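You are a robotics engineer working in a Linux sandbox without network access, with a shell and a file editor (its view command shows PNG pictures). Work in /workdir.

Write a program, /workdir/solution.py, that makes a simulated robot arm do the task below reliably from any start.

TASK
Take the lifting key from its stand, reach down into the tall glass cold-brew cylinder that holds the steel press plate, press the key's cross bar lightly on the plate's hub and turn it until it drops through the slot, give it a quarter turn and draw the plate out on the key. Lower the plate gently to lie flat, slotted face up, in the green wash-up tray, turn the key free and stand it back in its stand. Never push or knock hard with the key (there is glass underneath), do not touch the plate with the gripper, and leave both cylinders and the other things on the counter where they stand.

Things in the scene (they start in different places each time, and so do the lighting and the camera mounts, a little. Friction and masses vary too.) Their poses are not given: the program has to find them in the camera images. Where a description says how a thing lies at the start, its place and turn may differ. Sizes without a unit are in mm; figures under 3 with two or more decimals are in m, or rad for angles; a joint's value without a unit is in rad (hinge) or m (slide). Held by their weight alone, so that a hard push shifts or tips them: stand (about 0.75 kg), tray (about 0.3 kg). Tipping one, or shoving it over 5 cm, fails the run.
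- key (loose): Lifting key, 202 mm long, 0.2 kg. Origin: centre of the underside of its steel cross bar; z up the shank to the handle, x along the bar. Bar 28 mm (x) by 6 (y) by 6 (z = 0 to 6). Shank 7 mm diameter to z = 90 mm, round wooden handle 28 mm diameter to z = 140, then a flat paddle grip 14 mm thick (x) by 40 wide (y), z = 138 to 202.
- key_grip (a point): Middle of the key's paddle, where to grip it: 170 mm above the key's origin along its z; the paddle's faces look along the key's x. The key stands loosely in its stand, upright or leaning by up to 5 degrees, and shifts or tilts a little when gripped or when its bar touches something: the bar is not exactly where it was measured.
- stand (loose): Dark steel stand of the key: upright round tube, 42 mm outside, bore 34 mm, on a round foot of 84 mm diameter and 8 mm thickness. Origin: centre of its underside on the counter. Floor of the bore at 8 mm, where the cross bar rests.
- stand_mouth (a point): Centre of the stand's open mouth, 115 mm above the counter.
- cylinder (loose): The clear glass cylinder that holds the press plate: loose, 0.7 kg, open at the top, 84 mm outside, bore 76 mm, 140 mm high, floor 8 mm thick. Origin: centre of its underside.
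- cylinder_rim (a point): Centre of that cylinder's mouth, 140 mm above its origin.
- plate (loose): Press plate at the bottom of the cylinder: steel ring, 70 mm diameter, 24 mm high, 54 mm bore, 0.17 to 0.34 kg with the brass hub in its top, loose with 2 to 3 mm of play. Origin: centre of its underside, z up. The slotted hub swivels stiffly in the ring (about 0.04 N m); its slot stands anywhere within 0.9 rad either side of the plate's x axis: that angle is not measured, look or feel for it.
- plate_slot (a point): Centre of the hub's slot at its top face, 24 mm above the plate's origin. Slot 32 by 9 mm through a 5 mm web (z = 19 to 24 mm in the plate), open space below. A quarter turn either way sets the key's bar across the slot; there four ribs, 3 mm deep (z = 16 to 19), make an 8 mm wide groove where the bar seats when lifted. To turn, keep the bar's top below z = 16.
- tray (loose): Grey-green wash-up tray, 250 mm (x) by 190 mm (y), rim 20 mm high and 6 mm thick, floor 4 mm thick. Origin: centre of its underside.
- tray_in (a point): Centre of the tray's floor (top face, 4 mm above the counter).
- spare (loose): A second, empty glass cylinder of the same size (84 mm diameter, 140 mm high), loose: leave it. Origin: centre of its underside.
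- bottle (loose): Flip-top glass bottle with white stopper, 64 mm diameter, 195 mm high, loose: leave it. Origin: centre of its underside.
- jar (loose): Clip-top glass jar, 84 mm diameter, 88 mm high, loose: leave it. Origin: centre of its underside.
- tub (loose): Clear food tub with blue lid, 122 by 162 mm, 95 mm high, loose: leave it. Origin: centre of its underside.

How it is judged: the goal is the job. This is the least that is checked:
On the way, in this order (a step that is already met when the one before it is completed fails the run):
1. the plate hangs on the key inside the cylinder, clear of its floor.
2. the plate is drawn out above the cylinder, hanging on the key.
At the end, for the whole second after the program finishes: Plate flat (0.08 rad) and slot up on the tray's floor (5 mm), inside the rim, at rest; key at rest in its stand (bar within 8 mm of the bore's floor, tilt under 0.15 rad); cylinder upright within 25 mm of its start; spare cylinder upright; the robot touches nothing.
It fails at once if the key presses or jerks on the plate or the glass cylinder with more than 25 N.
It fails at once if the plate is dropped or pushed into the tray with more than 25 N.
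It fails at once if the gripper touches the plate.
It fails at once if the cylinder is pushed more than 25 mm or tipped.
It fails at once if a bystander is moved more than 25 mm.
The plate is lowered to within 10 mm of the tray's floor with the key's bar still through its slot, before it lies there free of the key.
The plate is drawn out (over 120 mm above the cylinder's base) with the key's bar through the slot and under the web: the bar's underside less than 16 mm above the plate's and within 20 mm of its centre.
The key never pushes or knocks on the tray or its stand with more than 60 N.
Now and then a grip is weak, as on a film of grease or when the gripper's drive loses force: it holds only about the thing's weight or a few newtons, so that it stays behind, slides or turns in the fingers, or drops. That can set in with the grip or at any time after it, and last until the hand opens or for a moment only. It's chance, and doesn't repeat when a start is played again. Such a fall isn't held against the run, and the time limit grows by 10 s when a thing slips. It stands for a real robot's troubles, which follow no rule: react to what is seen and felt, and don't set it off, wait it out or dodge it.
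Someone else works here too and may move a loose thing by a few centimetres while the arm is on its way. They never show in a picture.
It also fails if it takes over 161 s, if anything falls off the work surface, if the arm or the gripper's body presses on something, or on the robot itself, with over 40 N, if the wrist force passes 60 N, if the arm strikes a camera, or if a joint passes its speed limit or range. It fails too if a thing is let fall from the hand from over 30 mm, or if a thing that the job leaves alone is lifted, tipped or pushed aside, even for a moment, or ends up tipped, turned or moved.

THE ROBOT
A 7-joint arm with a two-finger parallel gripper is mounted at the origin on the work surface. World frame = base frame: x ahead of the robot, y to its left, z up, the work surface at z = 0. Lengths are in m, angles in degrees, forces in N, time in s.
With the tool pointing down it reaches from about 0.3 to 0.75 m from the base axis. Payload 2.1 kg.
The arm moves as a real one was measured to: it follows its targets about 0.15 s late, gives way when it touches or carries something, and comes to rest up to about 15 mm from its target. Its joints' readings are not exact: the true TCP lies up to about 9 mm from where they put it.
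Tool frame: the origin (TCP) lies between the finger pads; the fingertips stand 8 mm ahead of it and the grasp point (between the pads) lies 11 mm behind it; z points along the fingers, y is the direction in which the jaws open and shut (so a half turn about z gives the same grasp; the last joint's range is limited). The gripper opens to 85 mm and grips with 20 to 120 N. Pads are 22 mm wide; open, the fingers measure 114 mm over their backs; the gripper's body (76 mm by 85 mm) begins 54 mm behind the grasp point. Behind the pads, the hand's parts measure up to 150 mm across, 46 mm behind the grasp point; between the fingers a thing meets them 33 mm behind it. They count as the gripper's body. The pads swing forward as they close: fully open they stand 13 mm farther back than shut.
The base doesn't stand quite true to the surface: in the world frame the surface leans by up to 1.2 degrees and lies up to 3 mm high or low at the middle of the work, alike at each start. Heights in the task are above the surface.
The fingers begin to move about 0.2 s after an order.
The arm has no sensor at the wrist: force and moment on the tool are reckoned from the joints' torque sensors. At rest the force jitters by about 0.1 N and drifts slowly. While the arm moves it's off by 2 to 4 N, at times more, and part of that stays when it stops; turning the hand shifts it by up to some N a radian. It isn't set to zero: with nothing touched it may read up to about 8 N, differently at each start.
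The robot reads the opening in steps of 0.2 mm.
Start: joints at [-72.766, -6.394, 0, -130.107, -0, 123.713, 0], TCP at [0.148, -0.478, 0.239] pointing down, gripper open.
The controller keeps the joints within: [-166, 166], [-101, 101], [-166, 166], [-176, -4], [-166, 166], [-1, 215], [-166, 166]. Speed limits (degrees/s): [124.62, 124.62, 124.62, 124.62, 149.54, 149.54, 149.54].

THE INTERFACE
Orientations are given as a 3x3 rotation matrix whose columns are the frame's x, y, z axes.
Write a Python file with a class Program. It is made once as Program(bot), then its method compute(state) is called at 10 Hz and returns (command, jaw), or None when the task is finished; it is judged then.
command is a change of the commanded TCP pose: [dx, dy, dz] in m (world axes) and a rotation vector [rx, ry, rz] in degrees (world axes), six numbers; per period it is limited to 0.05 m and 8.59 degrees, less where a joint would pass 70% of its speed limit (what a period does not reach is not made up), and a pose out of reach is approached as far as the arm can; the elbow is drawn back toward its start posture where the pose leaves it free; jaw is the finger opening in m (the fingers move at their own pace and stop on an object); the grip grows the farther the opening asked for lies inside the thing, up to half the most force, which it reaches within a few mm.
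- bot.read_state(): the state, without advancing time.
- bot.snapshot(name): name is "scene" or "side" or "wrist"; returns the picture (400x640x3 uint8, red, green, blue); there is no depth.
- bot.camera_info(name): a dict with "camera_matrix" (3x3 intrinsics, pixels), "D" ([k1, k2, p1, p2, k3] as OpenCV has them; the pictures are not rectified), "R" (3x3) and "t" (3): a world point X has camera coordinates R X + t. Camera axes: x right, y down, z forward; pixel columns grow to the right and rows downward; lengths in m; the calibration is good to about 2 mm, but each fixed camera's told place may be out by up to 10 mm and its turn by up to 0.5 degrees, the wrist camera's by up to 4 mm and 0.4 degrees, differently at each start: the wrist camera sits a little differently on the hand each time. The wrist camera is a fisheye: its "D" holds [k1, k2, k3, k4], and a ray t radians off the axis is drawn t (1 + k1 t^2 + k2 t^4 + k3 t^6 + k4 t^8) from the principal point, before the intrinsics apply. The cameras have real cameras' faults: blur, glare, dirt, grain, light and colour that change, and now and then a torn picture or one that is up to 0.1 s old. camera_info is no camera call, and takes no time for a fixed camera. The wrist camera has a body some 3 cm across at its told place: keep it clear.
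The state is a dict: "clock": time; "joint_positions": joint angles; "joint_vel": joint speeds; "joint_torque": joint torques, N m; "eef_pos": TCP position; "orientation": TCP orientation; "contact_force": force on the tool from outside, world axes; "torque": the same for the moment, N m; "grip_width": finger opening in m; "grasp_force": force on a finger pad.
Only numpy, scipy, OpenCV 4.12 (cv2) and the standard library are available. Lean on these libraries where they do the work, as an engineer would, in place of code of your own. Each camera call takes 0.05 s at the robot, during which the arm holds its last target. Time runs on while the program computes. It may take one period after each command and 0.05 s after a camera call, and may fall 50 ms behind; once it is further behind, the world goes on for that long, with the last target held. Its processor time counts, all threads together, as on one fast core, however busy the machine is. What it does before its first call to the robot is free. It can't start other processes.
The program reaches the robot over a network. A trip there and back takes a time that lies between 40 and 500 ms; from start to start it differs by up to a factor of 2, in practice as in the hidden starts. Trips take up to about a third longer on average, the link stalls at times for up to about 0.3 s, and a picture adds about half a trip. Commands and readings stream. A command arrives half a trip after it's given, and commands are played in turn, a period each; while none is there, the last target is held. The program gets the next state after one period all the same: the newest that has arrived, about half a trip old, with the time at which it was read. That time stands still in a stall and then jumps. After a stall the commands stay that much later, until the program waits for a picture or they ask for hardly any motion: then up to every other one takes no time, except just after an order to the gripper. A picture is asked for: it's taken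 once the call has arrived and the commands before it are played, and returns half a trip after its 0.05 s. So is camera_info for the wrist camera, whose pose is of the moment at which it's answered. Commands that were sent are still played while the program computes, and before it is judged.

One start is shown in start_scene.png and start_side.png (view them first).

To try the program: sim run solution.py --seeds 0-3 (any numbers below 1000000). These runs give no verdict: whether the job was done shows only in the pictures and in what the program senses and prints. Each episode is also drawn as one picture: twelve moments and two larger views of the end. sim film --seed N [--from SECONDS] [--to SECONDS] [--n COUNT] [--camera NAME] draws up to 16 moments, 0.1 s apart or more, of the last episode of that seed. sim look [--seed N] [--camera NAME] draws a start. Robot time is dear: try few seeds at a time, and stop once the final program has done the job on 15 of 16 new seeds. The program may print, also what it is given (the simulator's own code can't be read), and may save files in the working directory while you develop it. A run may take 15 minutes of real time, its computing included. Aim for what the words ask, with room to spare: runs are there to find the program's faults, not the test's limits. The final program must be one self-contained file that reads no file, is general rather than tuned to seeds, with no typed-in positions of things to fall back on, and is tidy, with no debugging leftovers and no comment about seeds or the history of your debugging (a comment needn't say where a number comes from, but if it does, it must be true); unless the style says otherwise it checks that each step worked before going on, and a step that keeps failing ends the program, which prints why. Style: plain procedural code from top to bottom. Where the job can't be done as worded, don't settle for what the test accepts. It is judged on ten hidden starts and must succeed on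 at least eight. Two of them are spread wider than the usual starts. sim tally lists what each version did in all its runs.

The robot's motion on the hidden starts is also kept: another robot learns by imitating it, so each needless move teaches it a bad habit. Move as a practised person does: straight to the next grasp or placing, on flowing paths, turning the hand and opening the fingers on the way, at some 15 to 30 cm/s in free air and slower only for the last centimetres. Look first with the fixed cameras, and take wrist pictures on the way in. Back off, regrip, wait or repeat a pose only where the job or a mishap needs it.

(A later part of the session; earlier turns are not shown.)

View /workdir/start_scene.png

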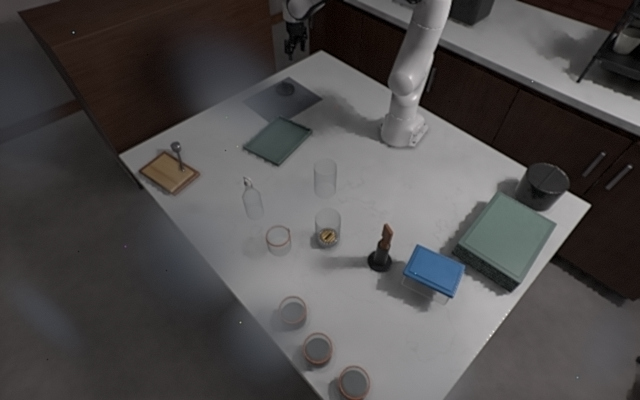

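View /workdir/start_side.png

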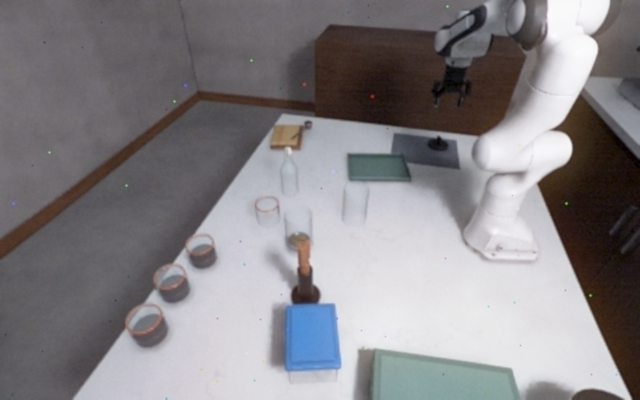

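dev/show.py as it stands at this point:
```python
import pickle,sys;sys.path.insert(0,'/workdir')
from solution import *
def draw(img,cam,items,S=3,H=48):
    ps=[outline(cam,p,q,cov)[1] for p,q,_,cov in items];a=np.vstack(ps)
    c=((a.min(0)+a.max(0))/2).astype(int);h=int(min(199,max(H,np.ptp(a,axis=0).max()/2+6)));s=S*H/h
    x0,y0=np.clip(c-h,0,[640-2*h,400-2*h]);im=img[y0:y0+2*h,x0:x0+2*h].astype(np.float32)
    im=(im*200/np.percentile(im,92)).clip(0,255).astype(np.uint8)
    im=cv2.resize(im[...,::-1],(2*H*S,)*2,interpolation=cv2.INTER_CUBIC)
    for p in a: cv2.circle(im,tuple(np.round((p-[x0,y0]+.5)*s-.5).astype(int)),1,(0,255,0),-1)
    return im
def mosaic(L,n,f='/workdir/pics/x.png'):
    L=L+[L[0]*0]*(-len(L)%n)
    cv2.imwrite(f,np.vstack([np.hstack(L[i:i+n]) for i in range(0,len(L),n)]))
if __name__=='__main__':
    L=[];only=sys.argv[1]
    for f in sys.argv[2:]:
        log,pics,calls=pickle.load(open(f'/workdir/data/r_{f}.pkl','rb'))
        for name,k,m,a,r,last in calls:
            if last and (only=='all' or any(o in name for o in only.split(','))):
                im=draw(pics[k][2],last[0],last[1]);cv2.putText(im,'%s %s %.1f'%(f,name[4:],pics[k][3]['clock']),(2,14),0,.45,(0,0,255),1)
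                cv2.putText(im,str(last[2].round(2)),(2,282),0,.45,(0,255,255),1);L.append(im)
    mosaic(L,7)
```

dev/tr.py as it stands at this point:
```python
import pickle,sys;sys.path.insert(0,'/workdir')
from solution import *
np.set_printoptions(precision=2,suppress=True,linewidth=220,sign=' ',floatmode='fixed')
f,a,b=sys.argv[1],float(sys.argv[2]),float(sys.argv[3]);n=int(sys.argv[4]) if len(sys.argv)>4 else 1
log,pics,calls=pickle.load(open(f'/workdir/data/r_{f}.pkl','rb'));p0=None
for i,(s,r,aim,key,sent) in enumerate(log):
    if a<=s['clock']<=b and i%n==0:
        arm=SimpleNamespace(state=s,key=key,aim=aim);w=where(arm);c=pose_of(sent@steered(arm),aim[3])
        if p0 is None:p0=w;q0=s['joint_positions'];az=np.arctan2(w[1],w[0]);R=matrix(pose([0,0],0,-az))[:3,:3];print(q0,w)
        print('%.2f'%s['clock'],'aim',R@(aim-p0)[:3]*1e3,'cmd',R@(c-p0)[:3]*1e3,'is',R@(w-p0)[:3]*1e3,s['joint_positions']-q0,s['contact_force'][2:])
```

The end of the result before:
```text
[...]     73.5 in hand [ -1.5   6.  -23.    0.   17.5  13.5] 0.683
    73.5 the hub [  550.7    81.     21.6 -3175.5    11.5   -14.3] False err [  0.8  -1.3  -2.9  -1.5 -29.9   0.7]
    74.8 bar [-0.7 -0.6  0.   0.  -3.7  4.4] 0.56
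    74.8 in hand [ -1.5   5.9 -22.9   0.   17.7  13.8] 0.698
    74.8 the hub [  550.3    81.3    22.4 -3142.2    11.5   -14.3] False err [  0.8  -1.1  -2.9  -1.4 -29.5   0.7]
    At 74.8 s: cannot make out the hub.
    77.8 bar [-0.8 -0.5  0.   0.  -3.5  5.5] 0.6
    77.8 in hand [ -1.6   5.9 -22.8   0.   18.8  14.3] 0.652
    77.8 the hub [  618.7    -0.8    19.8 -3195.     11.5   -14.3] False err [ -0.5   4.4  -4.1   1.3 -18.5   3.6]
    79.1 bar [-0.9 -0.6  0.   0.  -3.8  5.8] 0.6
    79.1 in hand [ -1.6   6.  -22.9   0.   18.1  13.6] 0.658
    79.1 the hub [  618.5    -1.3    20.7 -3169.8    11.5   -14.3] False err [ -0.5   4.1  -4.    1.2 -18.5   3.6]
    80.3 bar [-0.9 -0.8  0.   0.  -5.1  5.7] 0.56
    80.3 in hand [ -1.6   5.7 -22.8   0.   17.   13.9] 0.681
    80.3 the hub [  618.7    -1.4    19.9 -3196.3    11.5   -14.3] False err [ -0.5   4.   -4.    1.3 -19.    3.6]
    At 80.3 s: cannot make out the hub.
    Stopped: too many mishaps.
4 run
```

```bash
cd /workdir && python3 dev/tr.py 17345 18.5 23.2 2;  python3 dev/tr.py 17335 44.8 49.4 2; python3 dev/tr.py 17345 29 39 3; OMP_NUM_THREADS=1 python3 - <<'E'
import sys;sys.path.insert(0,'dev')
from show import *
L=[]
for f,ts,ns in (('17335',(53.3,),'stand'),('17337',(59.4,),'stand'),('17339',(67.1,),'stand'),('17345',(13.7,17.7,25.7,35.6,36,41.9,49.8),'see_key')):
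    log,pics,calls=pickle.load(open(f'data/r_{f}.pkl','rb'));done=set()
    for name,k,m,a,r,last in calls:
        t=pics[k][3]['clock']
        if last and any(abs(t-x)<.4 for x in ts) and ns in name:
            done.add(t);im=draw(pics[k][2],last[0],last[1],S=4);cv2.putText(im,'%s %.1f %s'%(name[4:],t,last[2].round(2)),(2,14),0,.5,(0,0,255),1);L.append(im)
mosaic(L,5)
E
```

View /workdir/pics/x.png

```text
[   6.27   -9.53    2.70 -135.48   -0.82  126.66   -3.32] [ 0.48  0.07  0.06 -1.35  0.00 -0.01]
18.54 aim [ -2.99   0.91 -26.93] cmd [  5.69   5.74 -25.21] is [ 0.00  0.00  0.00] [ 0.00  0.00  0.00  0.00  0.00  0.00  0.00] [ 0.55]
18.72 aim [ -2.99   0.91 -33.43] cmd [  5.66   5.76 -31.72] is [-0.26  0.03 -0.68] [-0.00  0.00 -0.00 -0.11  0.01  0.11  0.07] [ 0.82]
18.93 aim [ -2.99   0.91 -35.32] cmd [  5.67   5.75 -33.64] is [ -3.54   0.95 -11.16] [-0.00  0.37 -0.00 -1.37  0.17  1.65  0.41] [-0.50]
19.13 aim [ -2.99   0.91 -35.32] cmd [  5.67   5.75 -33.64] is [ -4.27   1.35 -20.39] [-0.00  1.02 -0.00 -2.16  0.21  3.09  0.64] [-0.19]
19.34 aim [ -2.99   0.91 -35.32] cmd [  5.67   5.75 -33.64] is [ -3.75   1.52 -25.93] [-0.00  1.48 -0.00 -2.59  0.21  4.07  0.71] [-0.07]
19.51 aim [ -2.99   0.91 -35.32] cmd [  5.67   5.75 -33.64] is [ -2.87   1.54 -28.16] [-0.00  1.68 -0.01 -2.76  0.21  4.58  0.75] [ 6.60]
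19.75 aim [ -3.14   0.73 -35.32] cmd [  5.44   5.12 -33.81] is [ -2.90   1.50 -28.20] [ 0.00  1.68 -0.01 -2.77  0.21  4.58  0.80] [ 7.17]
19.93 aim [ -3.48   0.30 -35.32] cmd [  5.09   4.54 -33.82] is [ -2.89   1.45 -28.19] [-0.00  1.68 -0.03 -2.77  0.23  4.58  0.80] [ 7.26]
20.13 aim [ -3.79  -0.10 -35.32] cmd [  4.75   4.12 -33.82] is [ -2.89   1.40 -28.19] [-0.00  1.68 -0.05 -2.77  0.25  4.58  0.80] [ 7.40]
20.34 aim [ -3.89  -0.36 -35.32] cmd [  4.62   3.84 -33.83] is [ -2.89   1.35 -28.19] [-0.00  1.68 -0.06 -2.77  0.27  4.58  0.87] [ 7.55]
20.54 aim [ -3.97  -0.61 -35.32] cmd [  4.25   3.48 -33.83] is [ -2.43   1.04 -28.21] [-0.00  1.68 -0.09 -2.79  0.27  4.67  2.75] [ 6.45]
20.74 aim [ -4.06  -0.87 -35.32] cmd [  3.40   3.12 -33.84] is [ -1.60   0.65 -28.18] [-0.00  1.68 -0.09 -2.82  0.27  4.83  7.36] [ 7.17]
20.94 aim [ -4.12  -1.04 -35.32] cmd [  2.44   2.93 -33.84] is [ -1.05   0.23 -28.14] [-0.00  1.68 -0.09 -2.84  0.27  4.94 12.26] [ 7.67]
21.10 aim [ -4.12  -1.04 -35.32] cmd [  1.79   2.89 -33.84] is [ -0.86  -0.02 -28.10] [-0.00  1.68 -0.09 -2.84  0.27  4.97 15.14] [ 7.15]
21.34 aim [ -4.12  -1.04 -35.32] cmd [  1.18   2.83 -33.84] is [ -0.82  -0.34 -28.10] [-0.00  1.68 -0.09 -2.85  0.27  5.00 18.93] [ 8.27]
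21.54 aim [ -4.12  -1.04 -35.32] cmd [  0.43   2.74 -33.84] is [ -0.91  -0.60 -28.11] [-0.00  1.68 -0.09 -2.85  0.27  5.00 21.96] [ 8.28]
21.74 aim [ -4.12  -1.04 -35.32] cmd [ -0.34   2.69 -33.84] is [ -1.02  -0.78 -28.13] [-0.00  1.68 -0.09 -2.85  0.27  5.00 24.17] [ 8.13]
21.93 aim [ -4.12  -1.04 -35.32] cmd [ -0.99   2.67 -33.84] is [ -1.05  -0.82 -28.15] [-0.00  1.68 -0.09 -2.85  0.27  5.00 24.67] [ 8.64]
22.15 aim [ -4.12  -1.04 -35.32] cmd [ -1.62   2.64 -33.84] is [ -1.09  -0.89 -28.17] [-0.00  1.68 -0.10 -2.86  0.27  5.00 24.77] [ 9.16]
22.33 aim [ -4.12  -1.04 -35.32] cmd [ -2.31   2.62 -33.84] is [ -1.12  -0.95 -28.19] [-0.00  1.68 -0.11 -2.86  0.29  5.00 24.77] [ 9.59]
22.53 aim [ -4.12  -1.04 -35.32] cmd [ -3.00   2.61 -33.84] is [ -1.15  -0.99 -28.21] [ 0.00  1.68 -0.13 -2.86  0.32  5.00 24.77] [ 9.64]
22.74 aim [ -4.12  -1.04 -35.32] cmd [ -3.64   2.62 -33.84] is [ -1.18  -1.03 -28.23] [-0.00  1.68 -0.15 -2.87  0.34  5.00 24.80] [ 9.81]
22.94 aim [ -4.12  -1.04 -35.32] cmd [ -4.23   2.63 -33.84] is [ -1.31  -1.07 -28.24] [ 0.00  1.65 -0.17 -2.91  0.36  5.02 24.80] [ 9.46]
23.12 aim [ -4.12  -1.04 -35.32] cmd [ -4.53   2.63 -33.84] is [ -1.39  -1.05 -28.24] [ 0.05  1.58 -0.22 -3.00  0.36  5.10 24.80] [ 9.60]
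[   3.69   -8.32    1.95 -140.36   -2.02  134.07   72.01] [ 0.47  0.04  0.03 -2.71 -0.00 -0.02]
44.92 aim [ 1.33  1.12 -1.18] cmd [11.68 -2.41 -2.53] is [ 0.00  0.00  0.00] [ 0.00  0.00  0.00  0.00  0.00  0.00  0.00] [ 3.44]
45.11 aim [ 1.33  1.12 -2.10] cmd [11.87 -1.86 -3.47] is [ 0.50 -0.12  0.07] [-0.00  0.01 -0.00 -0.00 -0.03  0.07  0.01] [ 3.60]
45.32 aim [ 1.33  1.12 -5.18] cmd [12.18 -1.40 -6.55] is [ 0.50 -0.12  0.07] [-0.00  0.01  0.00 -0.00 -0.03  0.07  0.01] [ 3.64]
45.51 aim [ 1.33  1.12 -5.18] cmd [12.18 -1.40 -6.55] is [ 0.50 -0.13  0.07] [-0.00  0.01  0.00  0.00 -0.03  0.07  0.02] [ 3.59]
45.72 aim [ 1.33  1.12 -5.18] cmd [12.18 -1.40 -6.55] is [ 0.52 -0.15  0.04] [-0.00  0.01  0.00 -0.00 -0.04  0.08  0.02] [ 4.13]
45.90 aim [ 1.29  1.06 -5.18] cmd [12.25 -1.04 -6.53] is [ 0.64 -0.20 -0.10] [ 0.00  0.04  0.00 -0.00 -0.06  0.11  0.02] [ 7.11]
46.12 aim [ 1.03  0.60 -5.18] cmd [12.23 -1.00 -6.54] is [ 0.67 -0.18 -0.11] [ 0.02  0.04 -0.00  0.00 -0.09  0.11  0.02] [ 7.27]
46.32 aim [ 0.70  0.03 -5.17] cmd [12.01 -1.37 -6.54] is [ 0.67 -0.17 -0.11] [ 0.03  0.04  0.00 -0.00 -0.11  0.11  0.02] [ 7.28]
46.50 aim [ 0.47 -0.29 -5.17] cmd [11.86 -1.51 -6.55] is [ 0.74 -0.18 -0.10] [ 0.06  0.04  0.00  0.00 -0.16  0.12  0.02] [ 7.71]
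46.69 aim [ 0.28 -0.45 -5.18] cmd [11.56 -1.43 -6.55] is [ 1.31 -0.17 -0.09] [ 0.16  0.06  0.00 -0.00 -0.34  0.23 -1.85] [ 8.32]
46.92 aim [ 0.09 -0.60 -5.18] cmd [10.72 -1.51 -6.55] is [ 2.21 -0.55 -0.07] [ 0.28  0.10 -0.12 -0.00 -0.42  0.42 -7.15] [ 7.59]
47.08 aim [-0.09 -0.75 -5.18] cmd [ 9.74 -1.58 -6.54] is [ 2.81 -0.78 -0.01] [  0.51   0.12  -0.39  -0.00  -0.44   0.55 -11.19] [ 6.72]
47.32 aim [-0.13 -0.77 -5.18] cmd [ 8.89 -1.56 -6.54] is [ 3.39 -0.73  0.02] [  0.77   0.14  -0.61   0.00  -0.52   0.68 -15.18] [ 6.13]
47.49 aim [-0.13 -0.77 -5.18] cmd [ 7.95 -1.56 -6.53] is [ 3.64 -0.64  0.02] [  0.94   0.16  -0.75   0.00  -0.54   0.74 -17.84] [ 6.42]
47.70 aim [-0.13 -0.77 -5.18] cmd [ 6.92 -1.67 -6.53] is [ 3.72 -0.51 -0.01] [  1.11   0.17  -0.91   0.00  -0.55   0.79 -20.96] [ 6.55]
47.89 aim [-0.13 -0.77 -5.18] cmd [ 5.97 -1.81 -6.53] is [ 3.65 -0.39 -0.06] [  1.22   0.18  -0.99   0.00  -0.55   0.80 -22.90] [ 6.66]
48.12 aim [-0.13 -0.77 -5.18] cmd [ 5.08 -1.89 -6.53] is [ 3.58 -0.36 -0.12] [  1.24   0.18  -0.99  -0.01  -0.57   0.81 -23.41] [ 7.76]
48.30 aim [-0.13 -0.77 -5.18] cmd [ 4.14 -1.99 -6.53] is [ 3.54 -0.36 -0.16] [  1.24   0.18  -0.99  -0.02  -0.57   0.81 -23.47] [ 8.22]
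48.52 aim [-0.13 -0.77 -5.18] cmd [ 3.20 -2.11 -6.53] is [ 3.50 -0.36 -0.20] [  1.24   0.18  -1.00  -0.02  -0.57   0.82 -23.49] [ 8.85]
48.72 aim [-0.13 -0.77 -5.18] cmd [ 2.30 -2.21 -6.53] is [ 3.47 -0.36 -0.24] [  1.24   0.18  -0.99  -0.03  -0.57   0.82 -23.56] [ 9.55]
48.92 aim [-0.13 -0.77 -5.18] cmd [ 1.41 -2.31 -6.53] is [ 3.44 -0.36 -0.27] [  1.24   0.18  -0.99  -0.03  -0.57   0.82 -23.58] [ 10.12]
49.12 aim [-0.13 -0.77 -5.18] cmd [ 0.50 -2.42 -6.53] is [ 3.41 -0.36 -0.31] [  1.24   0.18  -0.99  -0.04  -0.57   0.83 -23.58] [ 10.82]
49.32 aim [-0.13 -0.77 -5.18] cmd [ 0.05 -2.47 -6.53] is [ 3.38 -0.36 -0.34] [  1.24   0.18  -0.99  -0.04  -0.57   0.83 -23.58] [ 11.37]
[   6.95   -8.89    1.24 -139.51    0.04  131.76   34.76] [ 0.47  0.07  0.03 -2.04  0.01 -0.00]
29.24 aim [ 1.40  1.31 -5.00] cmd [11.71  9.23 -7.09] is [ 0.00  0.00  0.00] [ 0.00  0.00  0.00  0.00  0.00  0.00  0.00] [ 7.38]
29.52 aim [ 2.32  1.79 -5.01] cmd [12.68  9.80 -7.07] is [ 0.04  0.04 -0.00] [ 0.01  0.00 -0.00 -0.00 -0.00  0.01  0.00] [ 7.35]
29.82 aim [ 2.54  2.29 -5.00] cmd [13.20 10.54 -7.04] is [ 0.29  0.40 -0.00] [ 0.04  0.01 -0.00 -0.00 -0.00  0.04 -0.31] [ 7.54]
30.12 aim [ 2.76  2.80 -4.99] cmd [13.30 10.60 -7.02] is [ 1.58  2.20 -0.02] [ 0.39  0.04 -0.22 -0.00  0.00  0.18 -5.80] [ 8.14]
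30.45 aim [ 2.85  3.03 -4.99] cmd [13.45 10.16 -7.01] is [ 2.35  3.45 -0.28] [  0.89   0.09  -0.71  -0.00   0.00   0.25 -13.15] [ 7.77]
30.70 aim [ 2.84  2.98 -6.70] cmd [13.43  9.56 -8.73] is [ 2.86  4.32 -2.33] [  1.11   0.37  -0.91  -0.02   0.00   0.51 -17.12] [ 0.17]
31.03 aim [  2.76   2.76 -14.81] cmd [ 12.92   8.55 -16.84] is [  3.51   4.65 -10.09] [  1.32   1.47  -1.18  -0.02   0.00   1.34 -22.12] [ 1.06]
31.35 aim [  2.69   2.56 -21.93] cmd [ 12.61   7.92 -23.95] is [  3.70   4.54 -10.05] [  1.35   1.47  -1.24  -0.02  -0.00   1.36 -23.72] [ 1.03]
31.65 aim [  2.69   2.56 -21.93] cmd [ 12.61   7.92 -23.95] is [  4.01   4.53 -11.44] [  1.35   1.54  -1.25  -0.21   0.00   1.72 -23.76] [ 1.57]
31.90 aim [  2.69   2.56 -21.93] cmd [ 12.61   7.92 -23.95] is [  3.65   4.53 -19.05] [  1.35   1.97  -1.24  -1.10   0.00   3.27 -23.76] [ 1.08]
32.25 aim [  2.69   2.56 -22.93] cmd [ 11.78   7.15 -24.93] is [  4.84   4.53 -23.51] [  1.35   2.23  -1.25  -1.68  -0.00   4.47 -23.76] [ 3.66]
32.52 aim [  2.69   2.56 -25.93] cmd [ 10.97   6.41 -27.93] is [  4.84   4.53 -23.51] [  1.35   2.23  -1.24  -1.68   0.00   4.47 -23.76] [ 3.73]
32.84 aim [  2.69   2.56 -25.93] cmd [ 10.97   6.41 -27.93] is [  4.84   4.52 -23.51] [  1.35   2.23  -1.25  -1.68   0.00   4.47 -23.76] [ 3.70]
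33.15 aim [  2.69   2.56 -20.99] cmd [  0.23   5.36 -14.75] is [  4.94   4.45 -23.65] [  1.35   2.23  -1.26  -1.71   0.00   4.53 -23.76] [ 8.09]
33.42 aim [  2.69   2.56 -20.61] cmd [ -0.20   4.77 -15.99] is [  4.97   4.44 -23.66] [  1.35   2.23  -1.26  -1.71   0.00   4.54 -23.76] [ 8.53]
33.74 aim [  2.69   2.56 -26.36] cmd [  8.51   4.39 -28.36] is [  5.05   4.43 -23.59] [  1.35   2.23  -1.26  -1.71   0.00   4.54 -23.76] [ 6.71]
34.06 aim [  2.69   2.56 -27.61] cmd [  8.04   4.18 -29.61] is [  4.89   3.05 -22.51] [  1.35   2.21  -1.42  -1.51   0.00   4.22 -22.73] [ 0.82]
34.34 aim [  2.69   2.56 -27.61] cmd [  8.04   4.18 -29.61] is [  3.68   2.81 -23.69] [  1.35   2.20  -1.42  -1.71  -0.00   4.36 -20.63] [ 5.63]
34.66 aim [  2.69   2.56 -27.61] cmd [  8.04   4.18 -29.61] is [  4.04   2.75 -23.81] [  1.35   2.20  -1.43  -1.75   0.00   4.47 -20.44] [ 11.97]
35.85 aim [  2.69   2.56 -27.61] cmd [  8.04   4.18 -29.61] is [  4.03   2.75 -23.81] [  1.35   2.20  -1.42  -1.75   0.00   4.47 -20.44] [ 11.86]
36.13 aim [  2.69   2.56 -27.61] cmd [  8.04   4.18 -29.61] is [  4.03   2.75 -23.81] [  1.35   2.20  -1.43  -1.75   0.00   4.47 -20.44] [ 12.02]
36.44 aim [  2.69   2.56 -27.61] cmd [  8.04   4.18 -29.61] is [  4.03   2.75 -23.81] [  1.35   2.20  -1.42  -1.75  -0.00   4.47 -20.44] [ 11.86]
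36.74 aim [  1.91   3.26 -22.55] cmd [  0.37   4.62 -21.11] is [ -6.76   5.15 -25.86] [  1.35   2.20  -1.43  -2.83   0.00   5.53 -20.44] [ 1.63]
36.99 aim [  4.01   2.72 -22.31] cmd [  2.48   4.07 -20.88] is [ -5.91   5.15 -25.68] [  1.35   2.20  -1.43  -2.83  -0.00   5.64 -20.44] [ 1.65]
37.33 aim [  4.01   2.72 -22.31] cmd [  2.48   4.07 -20.88] is [ -5.84   5.14 -25.64] [  1.35   2.20  -1.43  -2.82   0.00   5.64 -20.44] [ 1.40]
37.65 aim [  4.01   2.72 -22.31] cmd [  2.48   4.07 -20.88] is [  5.73   3.04 -19.39] [  1.31   3.08  -1.66  -0.82   0.00   4.84 -20.48] [ 0.78]
37.93 aim [  4.01   2.72 -22.31] cmd [  2.48   4.07 -20.88] is [  5.54   2.82 -21.79] [  1.30   3.64  -1.67  -0.49  -0.00   4.75 -20.49] [ 0.87]
38.25 aim [  4.01   2.72 -22.31] cmd [  2.48   4.07 -20.88] is [  5.68   2.82 -21.54] [  1.30   3.64  -1.67  -0.45  -0.00   4.70 -20.49] [ 0.62]
38.53 aim [  4.01   2.72 -22.31] cmd [  2.48   4.07 -20.88] is [  5.67   2.82 -21.55] [  1.30   3.64  -1.67  -0.45   0.00   4.70 -20.49] [ 0.57]
38.84 aim [  4.01   2.72 -22.31] cmd [  2.48   4.07 -20.88] is [  5.67   2.82 -21.54] [  1.30   3.64  -1.67  -0.45   0.00   4.70 -20.49] [ 0.28]
```

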